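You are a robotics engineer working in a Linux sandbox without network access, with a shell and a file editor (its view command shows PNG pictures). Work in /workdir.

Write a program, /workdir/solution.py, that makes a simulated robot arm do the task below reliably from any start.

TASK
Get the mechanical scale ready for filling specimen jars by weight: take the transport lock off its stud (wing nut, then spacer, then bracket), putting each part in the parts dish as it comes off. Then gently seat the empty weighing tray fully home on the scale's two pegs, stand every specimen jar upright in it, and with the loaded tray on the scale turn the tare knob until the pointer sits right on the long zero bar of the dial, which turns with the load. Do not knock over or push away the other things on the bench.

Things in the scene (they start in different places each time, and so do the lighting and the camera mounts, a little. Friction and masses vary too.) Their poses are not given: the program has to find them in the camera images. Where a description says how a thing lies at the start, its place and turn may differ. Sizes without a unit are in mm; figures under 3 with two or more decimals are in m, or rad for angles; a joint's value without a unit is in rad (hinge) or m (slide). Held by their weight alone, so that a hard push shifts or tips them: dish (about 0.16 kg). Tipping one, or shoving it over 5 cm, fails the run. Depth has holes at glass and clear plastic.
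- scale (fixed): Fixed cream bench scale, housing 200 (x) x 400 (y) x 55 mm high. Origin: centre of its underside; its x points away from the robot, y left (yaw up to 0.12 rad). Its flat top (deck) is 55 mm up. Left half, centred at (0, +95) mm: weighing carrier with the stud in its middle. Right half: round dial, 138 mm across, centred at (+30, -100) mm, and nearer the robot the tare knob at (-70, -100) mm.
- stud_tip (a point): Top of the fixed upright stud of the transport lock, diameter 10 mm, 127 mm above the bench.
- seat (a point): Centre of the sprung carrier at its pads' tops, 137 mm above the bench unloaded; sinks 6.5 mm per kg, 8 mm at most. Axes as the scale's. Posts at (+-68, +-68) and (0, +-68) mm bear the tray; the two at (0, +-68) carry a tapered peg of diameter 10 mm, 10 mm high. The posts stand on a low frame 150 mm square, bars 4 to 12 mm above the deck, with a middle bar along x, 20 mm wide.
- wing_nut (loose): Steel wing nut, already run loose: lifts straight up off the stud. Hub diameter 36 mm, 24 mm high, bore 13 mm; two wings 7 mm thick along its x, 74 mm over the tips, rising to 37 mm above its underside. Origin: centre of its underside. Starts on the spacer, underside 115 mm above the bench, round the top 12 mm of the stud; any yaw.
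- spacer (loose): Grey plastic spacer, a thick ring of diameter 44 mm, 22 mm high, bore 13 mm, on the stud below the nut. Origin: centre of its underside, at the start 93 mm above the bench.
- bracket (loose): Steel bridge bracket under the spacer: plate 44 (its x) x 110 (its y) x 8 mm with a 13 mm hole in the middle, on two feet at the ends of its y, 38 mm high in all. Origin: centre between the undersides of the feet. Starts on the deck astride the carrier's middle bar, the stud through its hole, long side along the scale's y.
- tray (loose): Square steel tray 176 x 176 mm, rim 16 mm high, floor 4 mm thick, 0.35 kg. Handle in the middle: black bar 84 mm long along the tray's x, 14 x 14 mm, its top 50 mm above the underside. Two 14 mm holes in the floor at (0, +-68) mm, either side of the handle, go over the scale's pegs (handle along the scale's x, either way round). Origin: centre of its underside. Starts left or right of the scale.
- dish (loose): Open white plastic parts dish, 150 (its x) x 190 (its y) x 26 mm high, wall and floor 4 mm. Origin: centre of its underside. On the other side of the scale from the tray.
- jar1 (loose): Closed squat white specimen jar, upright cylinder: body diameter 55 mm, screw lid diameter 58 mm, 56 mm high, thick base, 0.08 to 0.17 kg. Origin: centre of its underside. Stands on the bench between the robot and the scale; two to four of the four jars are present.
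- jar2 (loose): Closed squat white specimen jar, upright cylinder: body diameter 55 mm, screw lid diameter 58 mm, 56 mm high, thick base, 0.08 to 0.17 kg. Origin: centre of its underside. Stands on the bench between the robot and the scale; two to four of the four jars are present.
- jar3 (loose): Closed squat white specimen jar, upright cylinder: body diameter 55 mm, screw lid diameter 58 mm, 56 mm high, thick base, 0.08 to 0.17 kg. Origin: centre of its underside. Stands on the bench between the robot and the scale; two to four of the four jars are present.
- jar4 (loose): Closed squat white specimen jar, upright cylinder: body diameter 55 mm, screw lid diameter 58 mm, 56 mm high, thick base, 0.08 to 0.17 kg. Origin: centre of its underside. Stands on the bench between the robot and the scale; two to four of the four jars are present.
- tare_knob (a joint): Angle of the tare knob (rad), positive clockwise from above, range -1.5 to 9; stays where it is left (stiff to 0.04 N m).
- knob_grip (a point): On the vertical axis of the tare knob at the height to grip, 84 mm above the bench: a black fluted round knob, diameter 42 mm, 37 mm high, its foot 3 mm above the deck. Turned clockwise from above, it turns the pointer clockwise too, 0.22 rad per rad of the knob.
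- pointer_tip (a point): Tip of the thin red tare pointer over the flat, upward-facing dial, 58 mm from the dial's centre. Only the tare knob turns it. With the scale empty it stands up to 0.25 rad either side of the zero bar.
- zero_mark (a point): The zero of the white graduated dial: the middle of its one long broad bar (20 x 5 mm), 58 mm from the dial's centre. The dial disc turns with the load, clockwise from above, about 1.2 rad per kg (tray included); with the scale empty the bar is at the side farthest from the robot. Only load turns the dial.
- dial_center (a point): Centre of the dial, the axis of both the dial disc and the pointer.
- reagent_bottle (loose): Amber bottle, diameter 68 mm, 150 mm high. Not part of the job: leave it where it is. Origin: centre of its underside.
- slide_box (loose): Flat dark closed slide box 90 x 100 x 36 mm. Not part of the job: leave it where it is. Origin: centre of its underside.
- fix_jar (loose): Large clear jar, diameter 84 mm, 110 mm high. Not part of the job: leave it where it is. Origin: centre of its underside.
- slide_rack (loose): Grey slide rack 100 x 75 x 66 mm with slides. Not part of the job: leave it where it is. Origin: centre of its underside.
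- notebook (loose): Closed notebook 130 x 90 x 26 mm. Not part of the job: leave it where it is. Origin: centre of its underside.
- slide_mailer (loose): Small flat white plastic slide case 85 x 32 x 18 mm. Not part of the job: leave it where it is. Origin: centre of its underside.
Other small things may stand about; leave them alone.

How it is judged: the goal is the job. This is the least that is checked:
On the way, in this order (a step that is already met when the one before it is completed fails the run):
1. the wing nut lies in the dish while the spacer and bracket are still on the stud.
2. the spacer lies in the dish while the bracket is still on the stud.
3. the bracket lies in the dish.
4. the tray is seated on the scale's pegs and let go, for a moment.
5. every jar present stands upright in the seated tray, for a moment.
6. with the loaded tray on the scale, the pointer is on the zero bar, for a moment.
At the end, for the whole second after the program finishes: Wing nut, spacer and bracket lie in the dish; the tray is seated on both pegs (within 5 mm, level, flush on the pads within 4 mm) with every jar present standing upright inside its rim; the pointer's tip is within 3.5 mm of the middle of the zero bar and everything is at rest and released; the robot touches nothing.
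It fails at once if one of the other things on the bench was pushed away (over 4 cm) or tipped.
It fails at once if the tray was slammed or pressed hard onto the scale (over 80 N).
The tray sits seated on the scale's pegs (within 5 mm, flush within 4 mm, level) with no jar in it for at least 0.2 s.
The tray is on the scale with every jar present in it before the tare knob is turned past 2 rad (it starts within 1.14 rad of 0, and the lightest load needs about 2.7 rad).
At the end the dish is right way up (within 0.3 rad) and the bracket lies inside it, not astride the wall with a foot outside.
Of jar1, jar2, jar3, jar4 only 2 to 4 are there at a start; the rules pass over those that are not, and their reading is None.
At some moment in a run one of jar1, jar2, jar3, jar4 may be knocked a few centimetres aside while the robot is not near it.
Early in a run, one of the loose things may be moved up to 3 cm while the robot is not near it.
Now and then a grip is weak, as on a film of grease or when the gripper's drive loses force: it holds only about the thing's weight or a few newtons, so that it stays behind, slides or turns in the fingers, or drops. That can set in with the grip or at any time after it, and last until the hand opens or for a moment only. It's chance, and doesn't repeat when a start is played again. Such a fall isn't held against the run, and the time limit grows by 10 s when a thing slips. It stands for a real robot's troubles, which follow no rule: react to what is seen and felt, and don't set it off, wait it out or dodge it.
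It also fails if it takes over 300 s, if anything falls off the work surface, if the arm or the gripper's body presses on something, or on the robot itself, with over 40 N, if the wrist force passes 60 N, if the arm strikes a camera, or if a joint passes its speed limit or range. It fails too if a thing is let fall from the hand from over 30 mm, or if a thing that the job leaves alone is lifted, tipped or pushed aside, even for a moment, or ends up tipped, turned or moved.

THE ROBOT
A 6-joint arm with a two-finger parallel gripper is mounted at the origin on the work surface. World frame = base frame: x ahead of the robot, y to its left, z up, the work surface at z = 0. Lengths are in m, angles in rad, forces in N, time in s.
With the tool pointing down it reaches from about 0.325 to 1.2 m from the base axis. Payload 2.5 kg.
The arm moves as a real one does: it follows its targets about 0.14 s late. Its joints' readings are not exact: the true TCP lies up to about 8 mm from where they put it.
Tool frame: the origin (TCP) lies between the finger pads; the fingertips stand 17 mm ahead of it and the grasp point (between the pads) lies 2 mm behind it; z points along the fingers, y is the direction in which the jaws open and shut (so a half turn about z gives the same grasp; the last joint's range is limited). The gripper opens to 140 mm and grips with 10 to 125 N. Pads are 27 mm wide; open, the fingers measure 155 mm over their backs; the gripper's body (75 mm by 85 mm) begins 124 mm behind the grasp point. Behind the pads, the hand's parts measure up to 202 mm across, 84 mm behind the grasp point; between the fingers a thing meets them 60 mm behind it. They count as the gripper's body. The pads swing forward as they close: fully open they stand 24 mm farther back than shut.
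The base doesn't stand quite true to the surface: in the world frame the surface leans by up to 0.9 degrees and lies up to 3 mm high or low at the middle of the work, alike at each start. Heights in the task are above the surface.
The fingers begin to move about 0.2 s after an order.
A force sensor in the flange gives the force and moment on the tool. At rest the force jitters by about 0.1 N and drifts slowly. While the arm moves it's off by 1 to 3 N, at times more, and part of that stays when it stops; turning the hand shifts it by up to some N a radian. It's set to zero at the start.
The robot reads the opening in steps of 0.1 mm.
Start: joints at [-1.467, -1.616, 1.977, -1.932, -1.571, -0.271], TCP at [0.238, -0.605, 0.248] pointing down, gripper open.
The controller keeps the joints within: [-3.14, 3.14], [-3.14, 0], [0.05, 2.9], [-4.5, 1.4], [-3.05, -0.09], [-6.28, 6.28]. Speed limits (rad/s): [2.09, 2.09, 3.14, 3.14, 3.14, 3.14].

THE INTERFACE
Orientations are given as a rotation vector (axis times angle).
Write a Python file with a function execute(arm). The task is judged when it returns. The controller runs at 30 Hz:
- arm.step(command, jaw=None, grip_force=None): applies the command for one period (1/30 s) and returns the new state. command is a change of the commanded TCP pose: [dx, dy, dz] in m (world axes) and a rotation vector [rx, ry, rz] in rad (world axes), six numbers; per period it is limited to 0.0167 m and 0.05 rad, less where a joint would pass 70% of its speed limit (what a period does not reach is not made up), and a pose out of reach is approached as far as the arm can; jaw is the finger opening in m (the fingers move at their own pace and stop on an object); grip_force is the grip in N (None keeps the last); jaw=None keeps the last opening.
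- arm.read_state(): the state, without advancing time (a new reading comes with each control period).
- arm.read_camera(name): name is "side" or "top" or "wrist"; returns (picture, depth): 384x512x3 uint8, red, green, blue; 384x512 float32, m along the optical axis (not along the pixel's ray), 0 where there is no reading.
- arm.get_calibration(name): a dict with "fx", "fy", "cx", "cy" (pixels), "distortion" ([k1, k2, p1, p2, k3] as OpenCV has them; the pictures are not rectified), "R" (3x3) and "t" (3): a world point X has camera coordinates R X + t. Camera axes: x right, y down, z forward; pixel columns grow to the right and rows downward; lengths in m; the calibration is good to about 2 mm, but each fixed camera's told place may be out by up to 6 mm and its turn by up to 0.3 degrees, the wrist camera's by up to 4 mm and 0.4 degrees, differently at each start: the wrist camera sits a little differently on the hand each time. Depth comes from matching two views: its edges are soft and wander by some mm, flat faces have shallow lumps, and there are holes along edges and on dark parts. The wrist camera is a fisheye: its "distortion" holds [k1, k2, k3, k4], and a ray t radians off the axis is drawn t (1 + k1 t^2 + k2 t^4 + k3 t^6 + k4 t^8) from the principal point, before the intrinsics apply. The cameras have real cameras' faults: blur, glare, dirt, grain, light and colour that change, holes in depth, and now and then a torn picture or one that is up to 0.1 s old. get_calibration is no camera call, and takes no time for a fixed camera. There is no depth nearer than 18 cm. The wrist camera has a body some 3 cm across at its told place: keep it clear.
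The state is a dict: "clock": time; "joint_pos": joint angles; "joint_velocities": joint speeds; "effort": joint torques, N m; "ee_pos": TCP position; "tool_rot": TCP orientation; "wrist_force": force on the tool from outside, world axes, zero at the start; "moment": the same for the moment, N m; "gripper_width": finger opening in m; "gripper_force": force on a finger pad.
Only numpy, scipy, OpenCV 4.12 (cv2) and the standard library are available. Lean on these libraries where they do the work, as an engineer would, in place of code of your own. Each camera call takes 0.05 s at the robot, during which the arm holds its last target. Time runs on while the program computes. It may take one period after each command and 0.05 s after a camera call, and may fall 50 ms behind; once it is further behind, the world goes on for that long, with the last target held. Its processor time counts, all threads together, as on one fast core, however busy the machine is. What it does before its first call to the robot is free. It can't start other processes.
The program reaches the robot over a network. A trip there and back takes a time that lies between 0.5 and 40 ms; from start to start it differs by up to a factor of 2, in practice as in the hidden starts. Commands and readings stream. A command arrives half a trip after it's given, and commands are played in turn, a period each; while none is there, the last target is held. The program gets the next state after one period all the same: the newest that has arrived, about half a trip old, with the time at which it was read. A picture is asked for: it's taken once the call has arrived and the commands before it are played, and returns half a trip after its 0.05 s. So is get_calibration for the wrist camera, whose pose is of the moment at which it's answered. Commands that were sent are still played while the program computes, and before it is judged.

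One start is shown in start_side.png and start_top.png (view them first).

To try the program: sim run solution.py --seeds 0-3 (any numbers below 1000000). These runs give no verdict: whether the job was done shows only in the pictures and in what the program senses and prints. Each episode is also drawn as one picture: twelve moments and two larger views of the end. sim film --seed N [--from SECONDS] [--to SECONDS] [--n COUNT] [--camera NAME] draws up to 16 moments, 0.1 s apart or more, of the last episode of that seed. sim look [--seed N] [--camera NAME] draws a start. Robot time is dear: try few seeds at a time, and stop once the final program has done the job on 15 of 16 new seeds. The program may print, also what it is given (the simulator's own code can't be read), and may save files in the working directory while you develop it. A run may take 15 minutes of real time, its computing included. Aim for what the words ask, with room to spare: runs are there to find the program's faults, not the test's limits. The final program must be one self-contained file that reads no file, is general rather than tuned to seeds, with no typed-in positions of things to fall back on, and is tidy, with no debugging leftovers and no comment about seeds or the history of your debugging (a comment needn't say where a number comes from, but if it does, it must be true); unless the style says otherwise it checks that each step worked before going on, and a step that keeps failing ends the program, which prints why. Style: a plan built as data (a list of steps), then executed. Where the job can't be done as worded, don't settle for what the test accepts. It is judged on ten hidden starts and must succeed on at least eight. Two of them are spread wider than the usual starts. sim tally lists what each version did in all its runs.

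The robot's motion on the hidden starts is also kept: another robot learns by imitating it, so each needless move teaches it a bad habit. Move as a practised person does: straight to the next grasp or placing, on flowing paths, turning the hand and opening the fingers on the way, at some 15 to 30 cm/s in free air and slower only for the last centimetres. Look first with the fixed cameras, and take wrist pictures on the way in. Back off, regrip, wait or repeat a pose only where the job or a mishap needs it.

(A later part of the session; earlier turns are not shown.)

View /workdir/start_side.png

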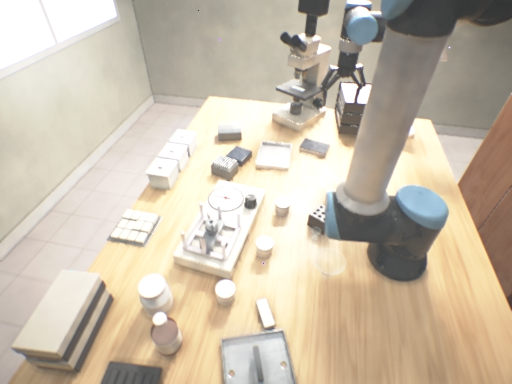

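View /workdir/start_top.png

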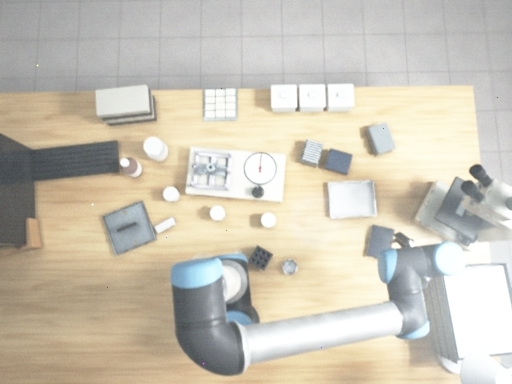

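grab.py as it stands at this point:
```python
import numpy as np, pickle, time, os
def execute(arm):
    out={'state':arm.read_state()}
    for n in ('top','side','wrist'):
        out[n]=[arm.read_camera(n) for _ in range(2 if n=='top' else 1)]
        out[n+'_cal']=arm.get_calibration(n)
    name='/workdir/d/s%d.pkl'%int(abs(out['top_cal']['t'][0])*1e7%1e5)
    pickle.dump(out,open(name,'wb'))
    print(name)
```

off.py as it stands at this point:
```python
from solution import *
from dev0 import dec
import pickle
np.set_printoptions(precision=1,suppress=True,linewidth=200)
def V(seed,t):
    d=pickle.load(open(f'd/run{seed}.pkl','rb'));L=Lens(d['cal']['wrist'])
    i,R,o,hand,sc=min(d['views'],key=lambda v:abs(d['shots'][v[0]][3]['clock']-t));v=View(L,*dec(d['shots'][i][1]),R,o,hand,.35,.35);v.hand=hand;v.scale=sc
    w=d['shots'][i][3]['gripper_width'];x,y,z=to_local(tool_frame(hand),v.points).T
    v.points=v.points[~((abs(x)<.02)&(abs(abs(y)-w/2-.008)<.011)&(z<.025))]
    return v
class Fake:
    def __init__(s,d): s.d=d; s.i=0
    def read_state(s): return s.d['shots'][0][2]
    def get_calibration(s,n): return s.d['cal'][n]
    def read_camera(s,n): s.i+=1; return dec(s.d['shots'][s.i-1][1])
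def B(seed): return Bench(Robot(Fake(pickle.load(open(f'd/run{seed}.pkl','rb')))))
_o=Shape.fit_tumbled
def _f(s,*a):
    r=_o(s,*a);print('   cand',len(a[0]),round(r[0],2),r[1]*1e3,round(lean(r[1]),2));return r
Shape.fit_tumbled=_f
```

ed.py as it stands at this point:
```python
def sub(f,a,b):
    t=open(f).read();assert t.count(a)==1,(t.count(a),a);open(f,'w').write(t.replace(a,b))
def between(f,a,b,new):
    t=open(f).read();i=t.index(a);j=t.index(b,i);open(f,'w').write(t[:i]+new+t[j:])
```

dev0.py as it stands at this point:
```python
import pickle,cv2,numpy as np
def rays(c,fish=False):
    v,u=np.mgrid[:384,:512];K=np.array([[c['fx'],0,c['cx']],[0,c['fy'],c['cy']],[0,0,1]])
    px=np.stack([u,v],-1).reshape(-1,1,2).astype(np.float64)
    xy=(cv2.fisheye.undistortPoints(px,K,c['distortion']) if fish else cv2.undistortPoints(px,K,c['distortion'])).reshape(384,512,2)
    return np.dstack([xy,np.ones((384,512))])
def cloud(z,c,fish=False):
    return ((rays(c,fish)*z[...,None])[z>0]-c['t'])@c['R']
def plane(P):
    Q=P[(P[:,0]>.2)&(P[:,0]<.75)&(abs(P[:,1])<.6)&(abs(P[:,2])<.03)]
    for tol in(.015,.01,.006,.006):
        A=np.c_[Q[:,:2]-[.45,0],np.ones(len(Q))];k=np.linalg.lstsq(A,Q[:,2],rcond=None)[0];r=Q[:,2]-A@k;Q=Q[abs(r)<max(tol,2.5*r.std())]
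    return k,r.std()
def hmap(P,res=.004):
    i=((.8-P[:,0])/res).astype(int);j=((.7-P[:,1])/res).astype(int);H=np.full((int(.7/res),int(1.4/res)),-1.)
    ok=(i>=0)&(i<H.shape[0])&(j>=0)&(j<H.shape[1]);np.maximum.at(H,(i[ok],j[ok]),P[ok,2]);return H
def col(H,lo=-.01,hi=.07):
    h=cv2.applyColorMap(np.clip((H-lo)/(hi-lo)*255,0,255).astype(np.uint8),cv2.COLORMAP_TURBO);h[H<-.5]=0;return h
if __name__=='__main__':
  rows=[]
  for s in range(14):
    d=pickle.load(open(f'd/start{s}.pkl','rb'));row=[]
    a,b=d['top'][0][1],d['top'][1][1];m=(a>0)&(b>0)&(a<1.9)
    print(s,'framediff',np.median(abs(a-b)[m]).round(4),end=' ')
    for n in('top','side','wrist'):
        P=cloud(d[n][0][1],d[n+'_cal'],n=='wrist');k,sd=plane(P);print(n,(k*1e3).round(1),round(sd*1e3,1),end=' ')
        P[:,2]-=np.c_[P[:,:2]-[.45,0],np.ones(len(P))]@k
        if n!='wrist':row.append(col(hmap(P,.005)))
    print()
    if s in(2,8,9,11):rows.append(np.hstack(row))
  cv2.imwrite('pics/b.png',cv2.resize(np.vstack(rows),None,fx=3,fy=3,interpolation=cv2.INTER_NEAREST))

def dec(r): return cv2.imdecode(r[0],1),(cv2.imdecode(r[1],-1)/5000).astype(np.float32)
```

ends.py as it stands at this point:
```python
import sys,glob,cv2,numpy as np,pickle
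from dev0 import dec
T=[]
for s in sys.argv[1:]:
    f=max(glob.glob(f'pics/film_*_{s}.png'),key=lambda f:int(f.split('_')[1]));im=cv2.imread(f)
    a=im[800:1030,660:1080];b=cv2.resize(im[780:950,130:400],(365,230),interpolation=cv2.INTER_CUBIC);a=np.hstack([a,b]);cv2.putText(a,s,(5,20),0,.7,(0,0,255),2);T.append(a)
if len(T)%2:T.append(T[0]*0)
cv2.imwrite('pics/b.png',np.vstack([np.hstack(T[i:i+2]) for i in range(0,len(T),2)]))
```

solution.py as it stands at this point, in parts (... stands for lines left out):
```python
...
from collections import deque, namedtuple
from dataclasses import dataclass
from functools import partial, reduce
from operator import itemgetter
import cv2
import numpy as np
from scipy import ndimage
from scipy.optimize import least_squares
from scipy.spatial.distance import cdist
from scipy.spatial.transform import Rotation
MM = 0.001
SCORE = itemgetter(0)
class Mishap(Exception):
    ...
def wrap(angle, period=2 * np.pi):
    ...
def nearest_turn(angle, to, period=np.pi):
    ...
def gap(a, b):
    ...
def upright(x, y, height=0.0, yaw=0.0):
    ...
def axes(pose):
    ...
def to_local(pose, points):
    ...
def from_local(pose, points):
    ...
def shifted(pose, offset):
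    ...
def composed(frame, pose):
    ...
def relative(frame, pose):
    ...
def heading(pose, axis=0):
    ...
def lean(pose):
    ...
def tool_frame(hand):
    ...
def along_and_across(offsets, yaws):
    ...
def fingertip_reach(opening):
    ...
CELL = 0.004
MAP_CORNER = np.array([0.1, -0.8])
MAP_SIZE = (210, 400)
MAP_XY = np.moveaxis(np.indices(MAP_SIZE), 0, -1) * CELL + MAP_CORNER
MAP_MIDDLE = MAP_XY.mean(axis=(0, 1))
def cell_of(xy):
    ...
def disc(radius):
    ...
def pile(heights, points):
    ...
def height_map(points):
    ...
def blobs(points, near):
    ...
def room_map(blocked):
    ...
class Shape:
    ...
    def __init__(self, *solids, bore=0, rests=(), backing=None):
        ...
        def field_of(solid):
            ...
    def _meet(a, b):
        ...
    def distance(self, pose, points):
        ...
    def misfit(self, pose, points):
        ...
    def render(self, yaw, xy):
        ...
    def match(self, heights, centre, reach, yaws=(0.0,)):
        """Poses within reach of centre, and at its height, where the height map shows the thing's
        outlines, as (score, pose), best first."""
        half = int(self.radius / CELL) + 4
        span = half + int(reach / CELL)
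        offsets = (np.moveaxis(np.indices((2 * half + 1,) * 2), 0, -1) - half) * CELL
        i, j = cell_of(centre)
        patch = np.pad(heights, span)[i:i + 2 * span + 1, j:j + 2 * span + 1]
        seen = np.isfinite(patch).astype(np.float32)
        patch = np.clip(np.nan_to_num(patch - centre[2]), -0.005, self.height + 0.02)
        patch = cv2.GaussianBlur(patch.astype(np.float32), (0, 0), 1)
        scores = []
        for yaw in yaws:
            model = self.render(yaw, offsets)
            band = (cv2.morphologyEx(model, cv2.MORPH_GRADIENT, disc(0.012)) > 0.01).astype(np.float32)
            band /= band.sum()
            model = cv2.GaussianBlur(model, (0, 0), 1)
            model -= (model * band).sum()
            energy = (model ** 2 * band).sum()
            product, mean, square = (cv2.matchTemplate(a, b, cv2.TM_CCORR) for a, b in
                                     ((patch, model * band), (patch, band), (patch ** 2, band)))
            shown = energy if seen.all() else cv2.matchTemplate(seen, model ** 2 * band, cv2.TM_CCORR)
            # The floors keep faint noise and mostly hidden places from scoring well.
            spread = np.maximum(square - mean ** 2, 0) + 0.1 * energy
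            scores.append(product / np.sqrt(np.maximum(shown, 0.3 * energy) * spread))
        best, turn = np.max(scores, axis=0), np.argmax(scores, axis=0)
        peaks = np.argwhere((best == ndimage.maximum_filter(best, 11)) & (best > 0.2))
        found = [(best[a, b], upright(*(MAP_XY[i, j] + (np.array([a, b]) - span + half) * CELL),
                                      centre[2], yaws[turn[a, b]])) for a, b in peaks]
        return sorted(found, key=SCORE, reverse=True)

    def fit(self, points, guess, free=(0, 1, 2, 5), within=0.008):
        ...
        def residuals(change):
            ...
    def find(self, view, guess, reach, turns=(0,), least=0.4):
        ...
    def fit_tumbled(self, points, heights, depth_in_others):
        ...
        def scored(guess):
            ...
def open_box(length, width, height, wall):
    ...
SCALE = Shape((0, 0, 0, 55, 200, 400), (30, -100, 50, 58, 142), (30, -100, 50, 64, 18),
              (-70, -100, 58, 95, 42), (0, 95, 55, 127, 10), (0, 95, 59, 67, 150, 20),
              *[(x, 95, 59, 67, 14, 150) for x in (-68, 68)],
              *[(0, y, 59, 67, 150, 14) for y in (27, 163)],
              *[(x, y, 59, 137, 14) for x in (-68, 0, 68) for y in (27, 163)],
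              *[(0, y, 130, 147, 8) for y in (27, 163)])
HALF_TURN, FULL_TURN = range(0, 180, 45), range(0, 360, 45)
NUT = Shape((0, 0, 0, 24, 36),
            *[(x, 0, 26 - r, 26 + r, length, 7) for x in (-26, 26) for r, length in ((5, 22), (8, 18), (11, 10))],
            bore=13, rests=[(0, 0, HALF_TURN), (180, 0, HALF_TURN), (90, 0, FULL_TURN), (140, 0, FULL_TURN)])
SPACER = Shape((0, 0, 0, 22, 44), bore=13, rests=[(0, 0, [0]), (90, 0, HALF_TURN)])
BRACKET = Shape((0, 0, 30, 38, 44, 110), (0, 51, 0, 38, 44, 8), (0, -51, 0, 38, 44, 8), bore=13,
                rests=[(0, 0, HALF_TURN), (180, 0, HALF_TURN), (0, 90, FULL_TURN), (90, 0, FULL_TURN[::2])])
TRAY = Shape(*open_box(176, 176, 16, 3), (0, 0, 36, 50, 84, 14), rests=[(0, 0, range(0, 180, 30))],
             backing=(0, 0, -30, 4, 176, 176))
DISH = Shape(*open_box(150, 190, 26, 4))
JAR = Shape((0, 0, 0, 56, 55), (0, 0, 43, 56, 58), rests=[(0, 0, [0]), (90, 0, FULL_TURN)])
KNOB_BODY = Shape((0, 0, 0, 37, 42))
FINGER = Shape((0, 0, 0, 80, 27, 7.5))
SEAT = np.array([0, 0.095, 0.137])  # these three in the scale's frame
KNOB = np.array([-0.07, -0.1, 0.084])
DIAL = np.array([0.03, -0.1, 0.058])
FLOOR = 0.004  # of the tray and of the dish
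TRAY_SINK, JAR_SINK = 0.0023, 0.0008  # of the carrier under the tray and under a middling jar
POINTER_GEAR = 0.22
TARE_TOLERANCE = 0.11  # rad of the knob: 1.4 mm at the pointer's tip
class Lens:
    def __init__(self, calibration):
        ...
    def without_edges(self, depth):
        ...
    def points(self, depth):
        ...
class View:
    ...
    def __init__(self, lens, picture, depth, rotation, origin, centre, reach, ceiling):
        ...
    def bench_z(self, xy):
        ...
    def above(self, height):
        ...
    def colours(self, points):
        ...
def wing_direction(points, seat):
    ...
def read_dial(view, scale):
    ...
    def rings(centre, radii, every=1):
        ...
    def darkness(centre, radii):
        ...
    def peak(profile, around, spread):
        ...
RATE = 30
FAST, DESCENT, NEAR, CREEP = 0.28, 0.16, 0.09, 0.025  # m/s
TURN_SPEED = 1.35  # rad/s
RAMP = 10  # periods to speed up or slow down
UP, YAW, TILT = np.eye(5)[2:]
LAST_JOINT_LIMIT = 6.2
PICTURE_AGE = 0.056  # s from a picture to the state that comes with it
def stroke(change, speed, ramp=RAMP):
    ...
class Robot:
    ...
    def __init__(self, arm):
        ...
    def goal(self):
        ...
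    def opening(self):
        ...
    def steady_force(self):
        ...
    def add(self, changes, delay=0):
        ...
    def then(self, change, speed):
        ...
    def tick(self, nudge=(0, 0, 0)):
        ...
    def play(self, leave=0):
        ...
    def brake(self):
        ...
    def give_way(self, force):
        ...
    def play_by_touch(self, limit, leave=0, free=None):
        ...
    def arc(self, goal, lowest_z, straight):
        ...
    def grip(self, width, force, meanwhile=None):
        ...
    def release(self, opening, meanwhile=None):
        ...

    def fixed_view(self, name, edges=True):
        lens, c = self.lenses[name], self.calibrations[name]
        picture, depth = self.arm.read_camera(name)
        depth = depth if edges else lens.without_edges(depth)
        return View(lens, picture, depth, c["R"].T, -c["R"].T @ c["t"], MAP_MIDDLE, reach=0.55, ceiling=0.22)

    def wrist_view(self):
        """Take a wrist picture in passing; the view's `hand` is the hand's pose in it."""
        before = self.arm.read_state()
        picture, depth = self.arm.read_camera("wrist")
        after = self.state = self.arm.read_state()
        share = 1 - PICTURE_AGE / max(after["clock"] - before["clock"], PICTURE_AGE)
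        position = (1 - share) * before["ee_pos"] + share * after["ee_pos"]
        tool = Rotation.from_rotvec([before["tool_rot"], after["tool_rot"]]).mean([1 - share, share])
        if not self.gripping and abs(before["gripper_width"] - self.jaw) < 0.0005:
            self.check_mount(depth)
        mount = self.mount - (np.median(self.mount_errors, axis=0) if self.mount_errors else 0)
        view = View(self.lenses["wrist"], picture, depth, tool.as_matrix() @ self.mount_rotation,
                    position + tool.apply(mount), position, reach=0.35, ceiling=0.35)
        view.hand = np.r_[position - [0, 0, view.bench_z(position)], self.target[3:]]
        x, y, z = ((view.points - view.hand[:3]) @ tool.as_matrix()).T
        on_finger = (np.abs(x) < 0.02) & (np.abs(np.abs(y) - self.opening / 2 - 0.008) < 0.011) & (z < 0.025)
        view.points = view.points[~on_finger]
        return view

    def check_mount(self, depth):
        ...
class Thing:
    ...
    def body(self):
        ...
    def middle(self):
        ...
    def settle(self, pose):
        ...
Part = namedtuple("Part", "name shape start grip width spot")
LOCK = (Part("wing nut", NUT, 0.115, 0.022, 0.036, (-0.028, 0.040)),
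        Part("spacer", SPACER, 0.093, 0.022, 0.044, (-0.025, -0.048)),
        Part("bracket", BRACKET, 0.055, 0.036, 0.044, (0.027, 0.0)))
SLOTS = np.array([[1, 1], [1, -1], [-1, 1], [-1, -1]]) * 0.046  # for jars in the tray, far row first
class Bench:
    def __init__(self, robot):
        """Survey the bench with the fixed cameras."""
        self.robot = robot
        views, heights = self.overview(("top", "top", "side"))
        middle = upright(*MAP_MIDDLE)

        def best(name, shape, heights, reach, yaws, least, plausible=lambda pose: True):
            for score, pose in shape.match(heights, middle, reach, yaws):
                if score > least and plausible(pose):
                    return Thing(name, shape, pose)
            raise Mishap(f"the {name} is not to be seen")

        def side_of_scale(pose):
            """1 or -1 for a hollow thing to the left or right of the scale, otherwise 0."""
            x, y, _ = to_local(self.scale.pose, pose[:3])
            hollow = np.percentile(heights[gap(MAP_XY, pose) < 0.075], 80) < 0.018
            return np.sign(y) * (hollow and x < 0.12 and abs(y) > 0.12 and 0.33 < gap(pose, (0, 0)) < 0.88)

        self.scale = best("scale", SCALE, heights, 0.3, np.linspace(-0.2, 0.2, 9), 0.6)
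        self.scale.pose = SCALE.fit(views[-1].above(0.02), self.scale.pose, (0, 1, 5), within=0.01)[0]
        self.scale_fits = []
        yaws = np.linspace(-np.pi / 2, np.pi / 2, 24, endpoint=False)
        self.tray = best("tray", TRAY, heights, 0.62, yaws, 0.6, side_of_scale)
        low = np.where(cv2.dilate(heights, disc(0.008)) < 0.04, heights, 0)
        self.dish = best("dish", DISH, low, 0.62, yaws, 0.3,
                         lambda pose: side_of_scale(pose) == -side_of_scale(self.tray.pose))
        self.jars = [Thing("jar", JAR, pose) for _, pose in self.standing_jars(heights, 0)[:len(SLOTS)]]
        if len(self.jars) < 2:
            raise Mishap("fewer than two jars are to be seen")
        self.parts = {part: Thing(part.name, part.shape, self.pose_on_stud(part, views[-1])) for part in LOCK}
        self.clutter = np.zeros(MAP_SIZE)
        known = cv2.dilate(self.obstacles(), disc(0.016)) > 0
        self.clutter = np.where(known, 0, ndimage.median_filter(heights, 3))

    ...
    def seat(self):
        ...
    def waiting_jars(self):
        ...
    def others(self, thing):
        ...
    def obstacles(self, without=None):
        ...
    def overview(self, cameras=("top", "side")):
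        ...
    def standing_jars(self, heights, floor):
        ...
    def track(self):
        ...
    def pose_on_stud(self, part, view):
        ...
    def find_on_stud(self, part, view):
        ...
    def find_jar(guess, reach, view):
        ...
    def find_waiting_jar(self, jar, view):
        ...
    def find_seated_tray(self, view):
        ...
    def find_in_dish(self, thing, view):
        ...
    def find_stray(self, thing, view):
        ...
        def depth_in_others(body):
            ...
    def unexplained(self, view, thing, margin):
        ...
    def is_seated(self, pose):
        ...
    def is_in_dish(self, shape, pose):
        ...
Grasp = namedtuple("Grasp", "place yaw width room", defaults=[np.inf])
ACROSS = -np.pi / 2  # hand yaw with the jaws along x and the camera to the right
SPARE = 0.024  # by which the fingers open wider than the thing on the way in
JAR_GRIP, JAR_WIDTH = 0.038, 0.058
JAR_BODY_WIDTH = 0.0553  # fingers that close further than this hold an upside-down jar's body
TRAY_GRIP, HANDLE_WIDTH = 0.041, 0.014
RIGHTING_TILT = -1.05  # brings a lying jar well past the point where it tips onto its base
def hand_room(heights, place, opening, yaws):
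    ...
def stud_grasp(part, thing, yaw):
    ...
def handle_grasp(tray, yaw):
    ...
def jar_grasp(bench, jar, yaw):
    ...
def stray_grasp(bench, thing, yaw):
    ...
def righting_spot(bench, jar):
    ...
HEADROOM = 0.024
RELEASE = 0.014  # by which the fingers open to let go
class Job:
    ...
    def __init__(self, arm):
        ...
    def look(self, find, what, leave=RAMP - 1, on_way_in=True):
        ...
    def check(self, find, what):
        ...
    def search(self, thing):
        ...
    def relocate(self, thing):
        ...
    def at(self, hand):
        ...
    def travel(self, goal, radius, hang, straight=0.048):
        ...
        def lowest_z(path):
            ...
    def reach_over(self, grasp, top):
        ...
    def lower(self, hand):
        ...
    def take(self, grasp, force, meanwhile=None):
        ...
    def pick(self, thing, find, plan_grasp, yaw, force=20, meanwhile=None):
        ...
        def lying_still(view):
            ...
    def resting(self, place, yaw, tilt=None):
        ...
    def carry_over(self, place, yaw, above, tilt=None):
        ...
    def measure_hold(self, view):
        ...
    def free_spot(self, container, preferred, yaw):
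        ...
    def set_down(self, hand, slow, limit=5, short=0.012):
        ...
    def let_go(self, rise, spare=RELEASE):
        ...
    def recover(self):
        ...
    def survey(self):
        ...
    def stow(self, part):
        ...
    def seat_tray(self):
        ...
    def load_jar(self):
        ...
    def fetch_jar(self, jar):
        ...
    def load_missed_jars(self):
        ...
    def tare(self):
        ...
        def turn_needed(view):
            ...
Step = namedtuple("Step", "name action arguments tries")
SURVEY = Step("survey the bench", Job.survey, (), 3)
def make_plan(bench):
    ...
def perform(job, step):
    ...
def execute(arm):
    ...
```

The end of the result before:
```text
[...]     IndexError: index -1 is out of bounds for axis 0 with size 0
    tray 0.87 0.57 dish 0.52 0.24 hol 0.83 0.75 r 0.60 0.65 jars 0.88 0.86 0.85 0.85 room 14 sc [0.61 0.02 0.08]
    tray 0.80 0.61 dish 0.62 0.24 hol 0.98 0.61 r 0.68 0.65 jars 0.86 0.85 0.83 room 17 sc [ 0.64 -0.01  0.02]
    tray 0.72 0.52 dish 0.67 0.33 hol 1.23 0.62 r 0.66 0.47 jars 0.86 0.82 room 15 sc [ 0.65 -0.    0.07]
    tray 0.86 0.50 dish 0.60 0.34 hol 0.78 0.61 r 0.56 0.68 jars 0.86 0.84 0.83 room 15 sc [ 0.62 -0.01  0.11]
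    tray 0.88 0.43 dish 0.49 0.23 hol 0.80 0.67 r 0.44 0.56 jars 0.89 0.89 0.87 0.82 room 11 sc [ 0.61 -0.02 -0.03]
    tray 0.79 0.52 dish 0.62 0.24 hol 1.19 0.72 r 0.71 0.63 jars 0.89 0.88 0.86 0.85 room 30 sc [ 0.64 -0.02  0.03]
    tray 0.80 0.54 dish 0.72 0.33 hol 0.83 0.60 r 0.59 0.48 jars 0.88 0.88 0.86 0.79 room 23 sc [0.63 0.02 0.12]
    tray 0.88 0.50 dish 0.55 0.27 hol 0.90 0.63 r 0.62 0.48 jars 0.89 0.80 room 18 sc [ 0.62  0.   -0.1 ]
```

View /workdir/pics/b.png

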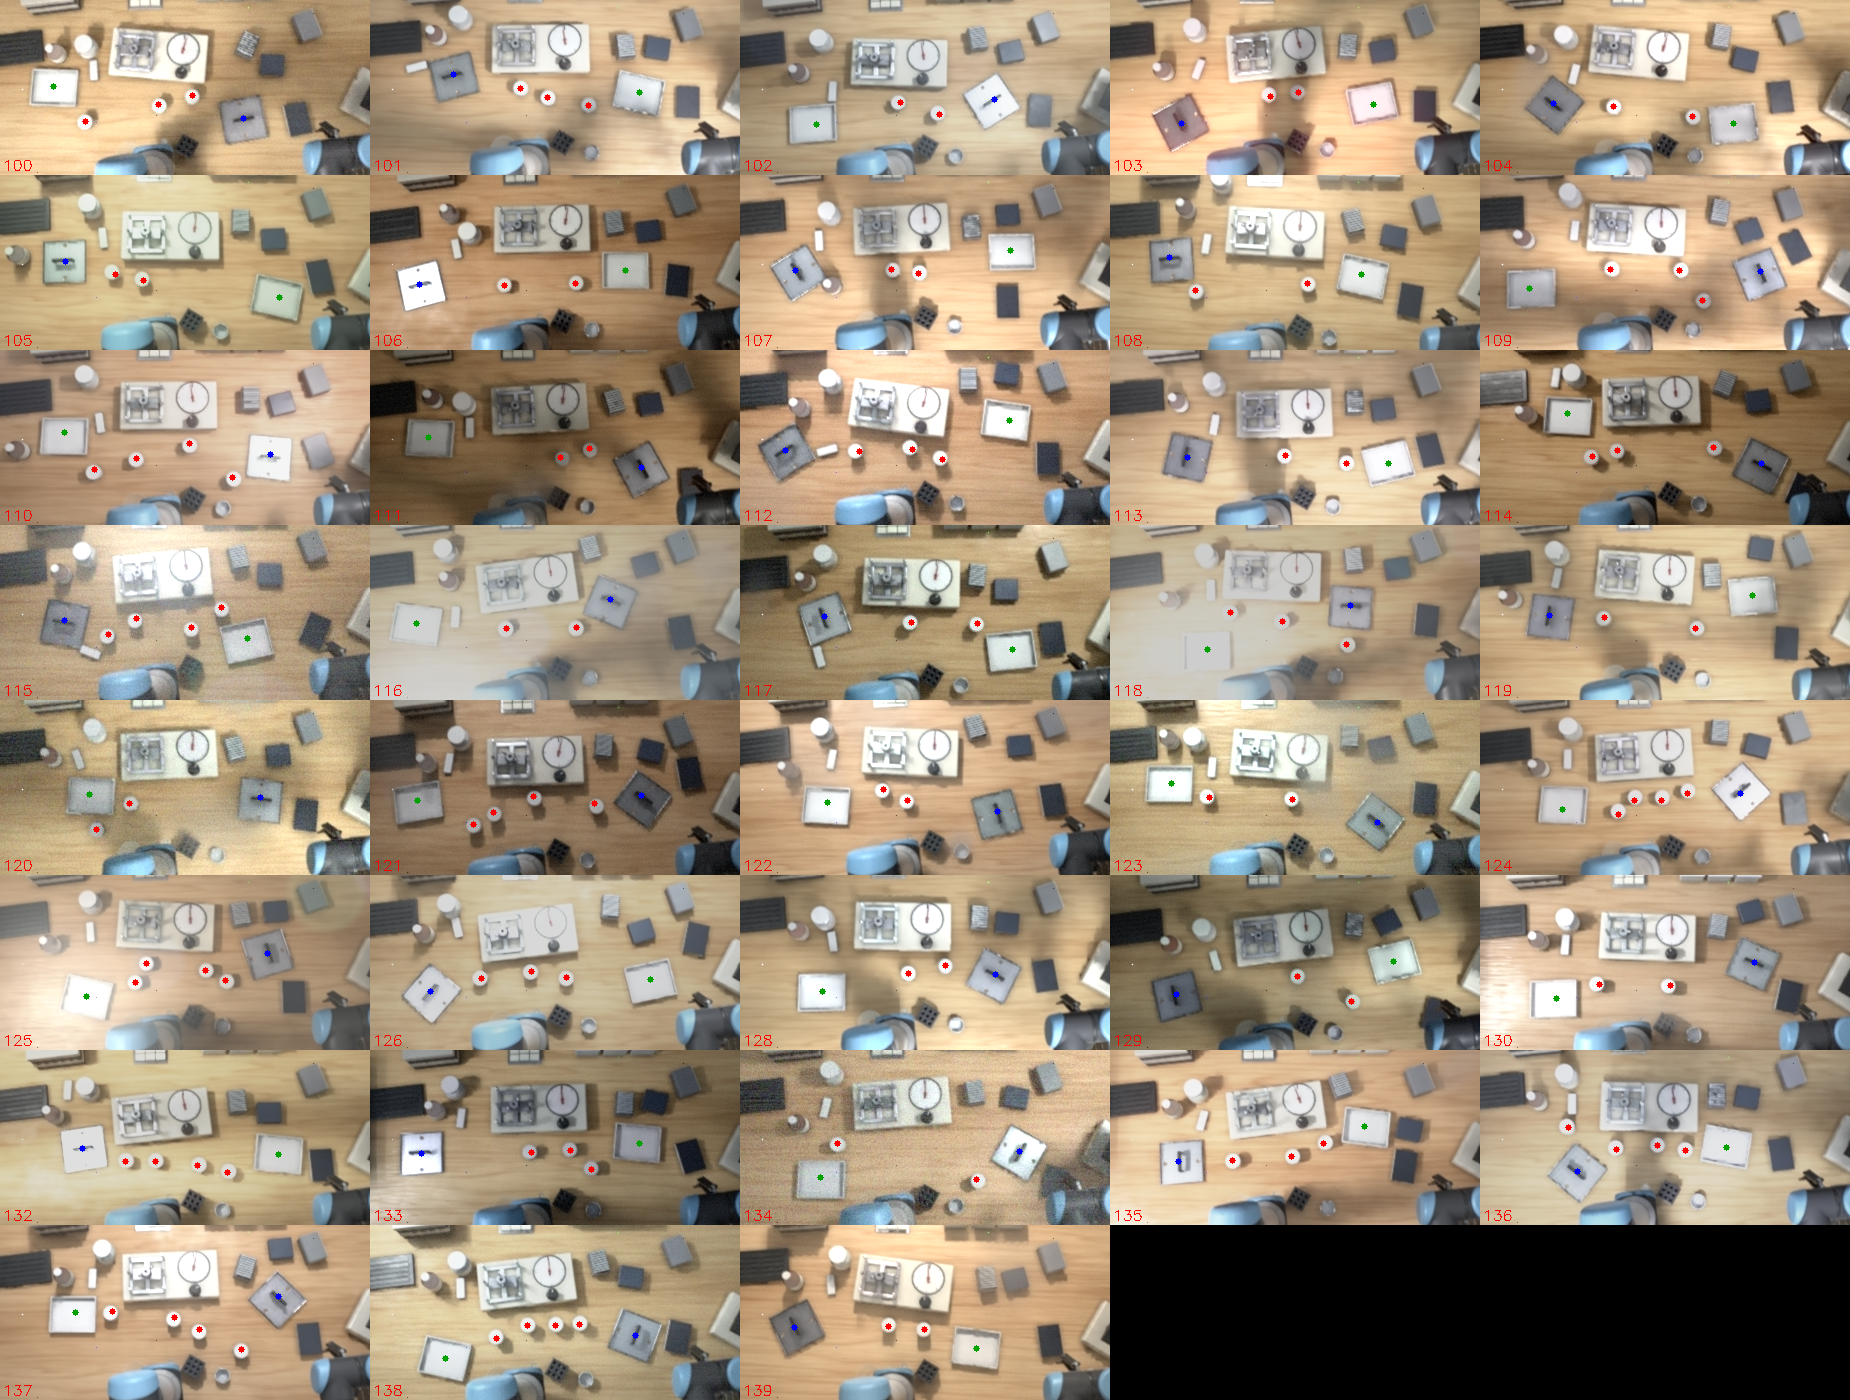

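```bash
cd /workdir; grep -A28 'seed 127: st' log2 | cut -c1-150 | grep -E 'File|Error'; sim run grab.py --seeds 127,131,109,110 > log; python3 - <<'E'
import re,os
t=open('/workdir/log').read()
for s,n in zip(re.findall(r'seed (\d+):',t),re.findall(r'/workdir/d/\S+',t)): os.rename(n,f'/workdir/d/start{s}.pkl')
E
cat > t2.py <<'E'
from off import *
from dev0 import col
import sys
class F2:
    def __init__(s,d):s.d=d;s.k=0
    def read_state(s):return s.d['state']
    def get_calibration(s,n):return s.d[n+'_cal']
    def read_camera(s,n):s.k+=1;return s.d[n][s.k%len(s.d[n])]
T=[]
for s in map(int,sys.argv[1:]):
    d=pickle.load(open(f'd/start{s}.pkl','rb'));b=Bench(Robot(F2(d)));_,H=b.overview(('top','top','side'))
    print(s,b.tray.pose[:2]*1e3,b.dish.pose[:2]*1e3,len(b.jars))
    Y=np.linspace(-np.pi/2,np.pi/2,24,endpoint=False)
    for sc,p in TRAY.match(H,upright(*MAP_MIDDLE),.62,Y)[:4]:print('    %.2f'%sc,p[:2]*1e3,'peak %.0f hollow %.0f'%(1e3*np.percentile(H[gap(MAP_XY,p)<.03],90),1e3*np.percentile(H[gap(MAP_XY,p)<.075],80)))
    T.append(np.hstack([col(H[::-1,::-1]),d['top'][0][0][90:300,:,::-1]]))
cv2.imwrite('pics/b.png',cv2.resize(np.vstack(T),None,fx=1.5,fy=1.5))
E
python3 t2.py 127 131 109 110
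```

View /workdir/pics/b.png

```text
      File "/workdir/sv.py", line 1288, in execute
      File "/workdir/sv.py", line 1286, in ok
127 [ 396. -328.] [536. 412.] 2
    0.80 [ 396. -328.] peak 40 hollow 9
    0.70 [724. 288.] peak 111 hollow 99
    0.69 [212.  88.] peak 217 hollow 134
    0.68 [424. 284.] peak 58 hollow 23
131 [364. 444.] [ 460. -324.] 3
    0.86 [364. 444.] peak 44 hollow 10
    0.77 [ 728. -580.] peak 35 hollow 6
    0.70 [600. 416.] peak 148 hollow 31
    0.66 [204.  92.] peak 217 hollow 135
109 [ 460. -512.] [372. 436.] 3
    0.70 [216.  96.] peak 217 hollow 130
    0.69 [568. 472.] peak 150 hollow 27
    0.68 [ 732. -336.] peak 63 hollow 59
    0.68 [ 328. -268.] peak 59 hollow 32
110 [ 428. -424.] [520. 432.] 4
    0.81 [ 428. -424.] peak 40 hollow 11
    0.72 [448. 604.] peak 145 hollow 12
    0.70 [216.  88.] peak 216 hollow 122
    0.69 [408. 124.] peak 59 hollow 22
```

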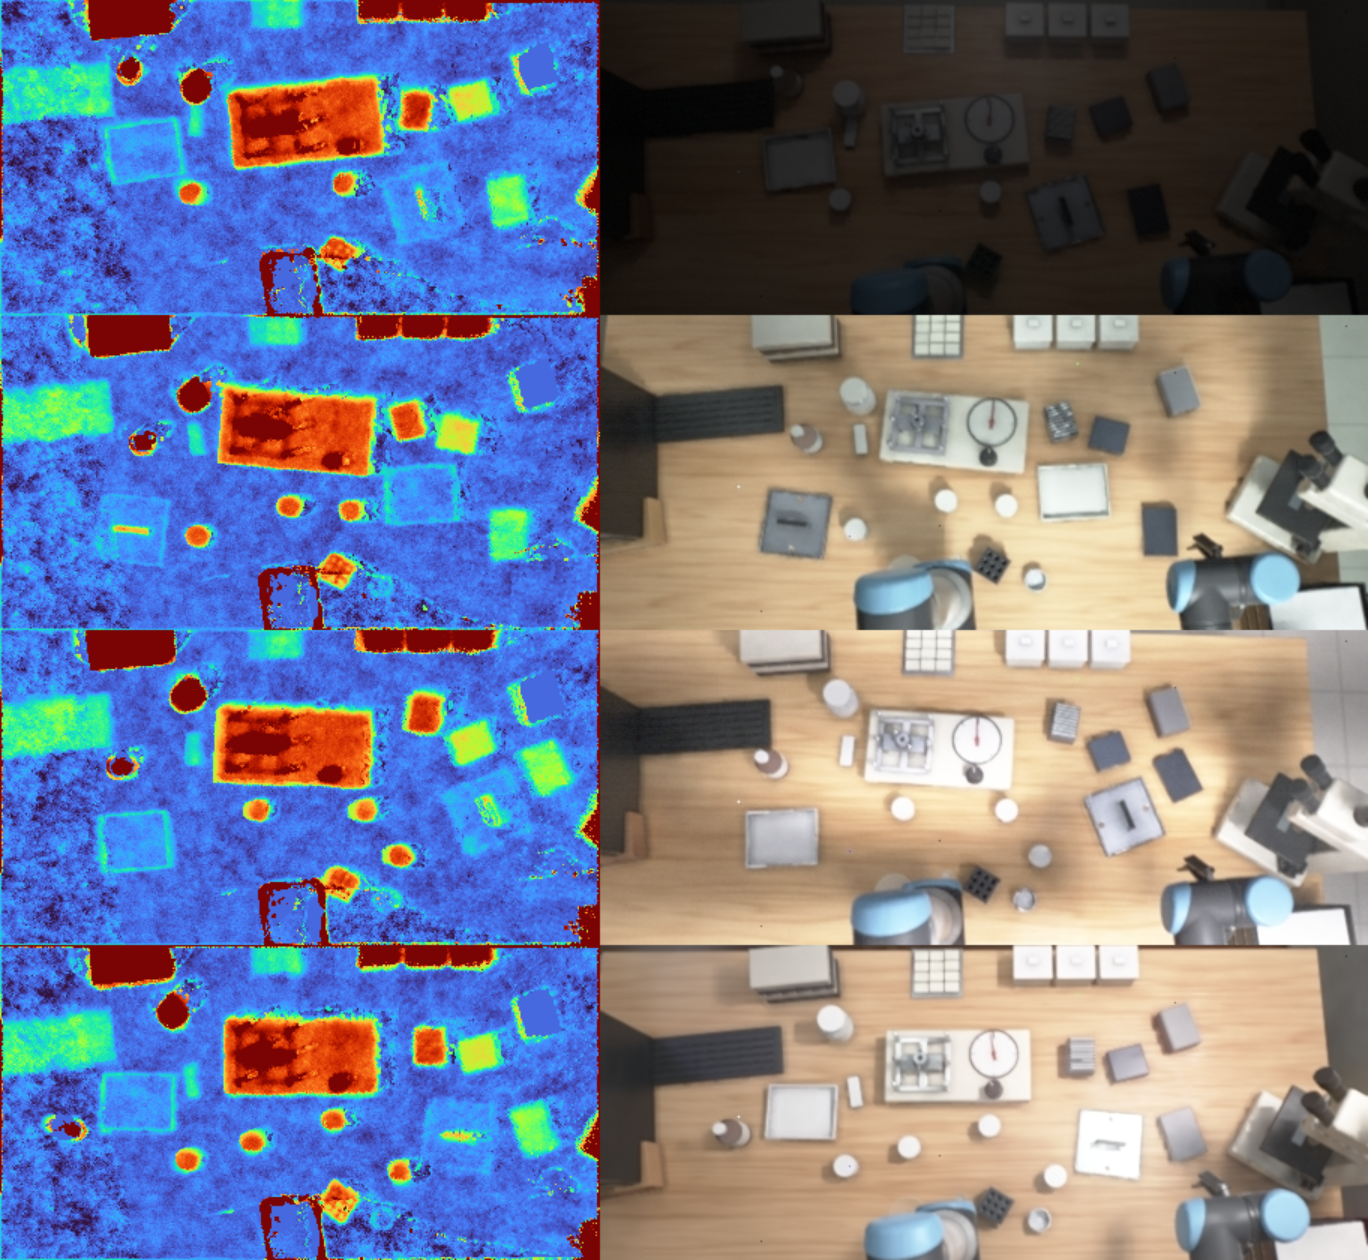

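```bash
cd /workdir; cat > t3.py <<'E'
from off import *
from dev0 import col
exec(open('t2.py').read().split('T=[]')[0])
E=[];T=[];S=[]
for s in [*range(14),109,110,127,131]:
    d=pickle.load(open(f'd/start{s}.pkl','rb'));b=Bench(Robot(F2(d)));vs,H=b.overview(('top','top','side'))
    e=[]
    for j in b.jars:
        c=[v.points[(gap(v.points,j.pose)<.045)&(abs(v.points[:,2]-.056)<(.02 if v is not vs[2] else .005)),:2].mean(0) for v in vs];e.append(c[2]-(c[0]+c[1])/2)
    E.append(np.median(e,0));S.append(TRAY.match(H,b.tray.pose,.02,[b.tray.pose[5]])[0][0]);T.append(col(b.clutter[::-1,::-1],-.01,.16))
print(np.mean(E,0)*1e3,np.std(E,0)*1e3,np.abs(E).max(0)*1e3,np.array(S)*100)
cv2.imwrite('pics/b.png',np.vstack([np.hstack(T[i:i+4]) for i in range(2,18,4)]))
E
python3 t3.py; python3 - <<'E'
from ed import *
sub('p1.py',"        return sorted(found, key=SCORE, reverse=True)","        on_map = [(score, pose) for score, pose in found if gap(MAP_XY[cell_of(pose)], pose) < CELL]\n        return sorted(on_map, key=SCORE, reverse=True)")
between('p2.py','        return View(lens, picture, depth, c["R"].T',"    def wrist_view",'''        view = View(lens, picture, depth, c["R"].T, -c["R"].T @ c["t"], MAP_MIDDLE, reach=0.55, ceiling=0.22)
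        # A bench seen too high or low mostly means depths read too short or long, sideways as well.
        stretch = view.origin[2] / (view.origin[2] - view.bench_z(MAP_MIDDLE))
        view.points[:, :2] += (stretch - 1) * (view.points[:, :2] - view.origin[:2])
        return view

''')
sub('p3.py',"            hollow = np.percentile(heights[gap(MAP_XY, pose) < 0.075], 80) < 0.018\n","            hollow = (np.percentile(heights[gap(MAP_XY, pose) < 0.075], (80, 98)) < (0.018, 0.06)).all()\n")
sub('p3.py',"yaws, 0.6, side_of_scale)","yaws, 0.55, side_of_scale)")
sub('p3.py',"        self.clutter = np.where(known, 0, ndimage.median_filter(heights, 3))\n",'''        # A patch that no camera has a reading for may be glassware.
        unseen = ndimage.binary_opening(np.isnan(height_map(np.vstack([v.points for v in views]))), disc(0.016))
        self.clutter = np.select([known, unseen], [0, 0.14], ndimage.median_filter(heights, 3))
''')
E
cat p1.py p2.py p3.py > solution.py; python3 t3.py
```

View /workdir/pics/b.png

```text
[-0.1  6.4] [6.7 7. ] [15.9 21.9] [79.6 75.4 85.1 83.2 83.7 85.1 87.8 87.4 86.5 87.3 87.9 79.5 86.4 80.4 67.1 81.1 80.1 86. ]
Traceback (most recent call last):
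  File "/workdir/t3.py", line 6, in <module>
    d=pickle.load(open(f'd/start{s}.pkl','rb'));b=Bench(Robot(F2(d)));vs,H=b.overview(('top','top','side'))
                                                  ~~~~~^^^^^^^^^^^^^^
  File "/workdir/solution.py", line 671, in __init__
    self.dish = best("dish", DISH, low, 0.62, yaws, 0.3,
                ~~~~^^^^^^^^^^^^^^^^^^^^^^^^^^^^^^^^^^^^
  File "/workdir/solution.py", line 657, in best
    raise Mishap(f"the {name} is not to be seen")
solution.Mishap: the dish is not to be seen
```

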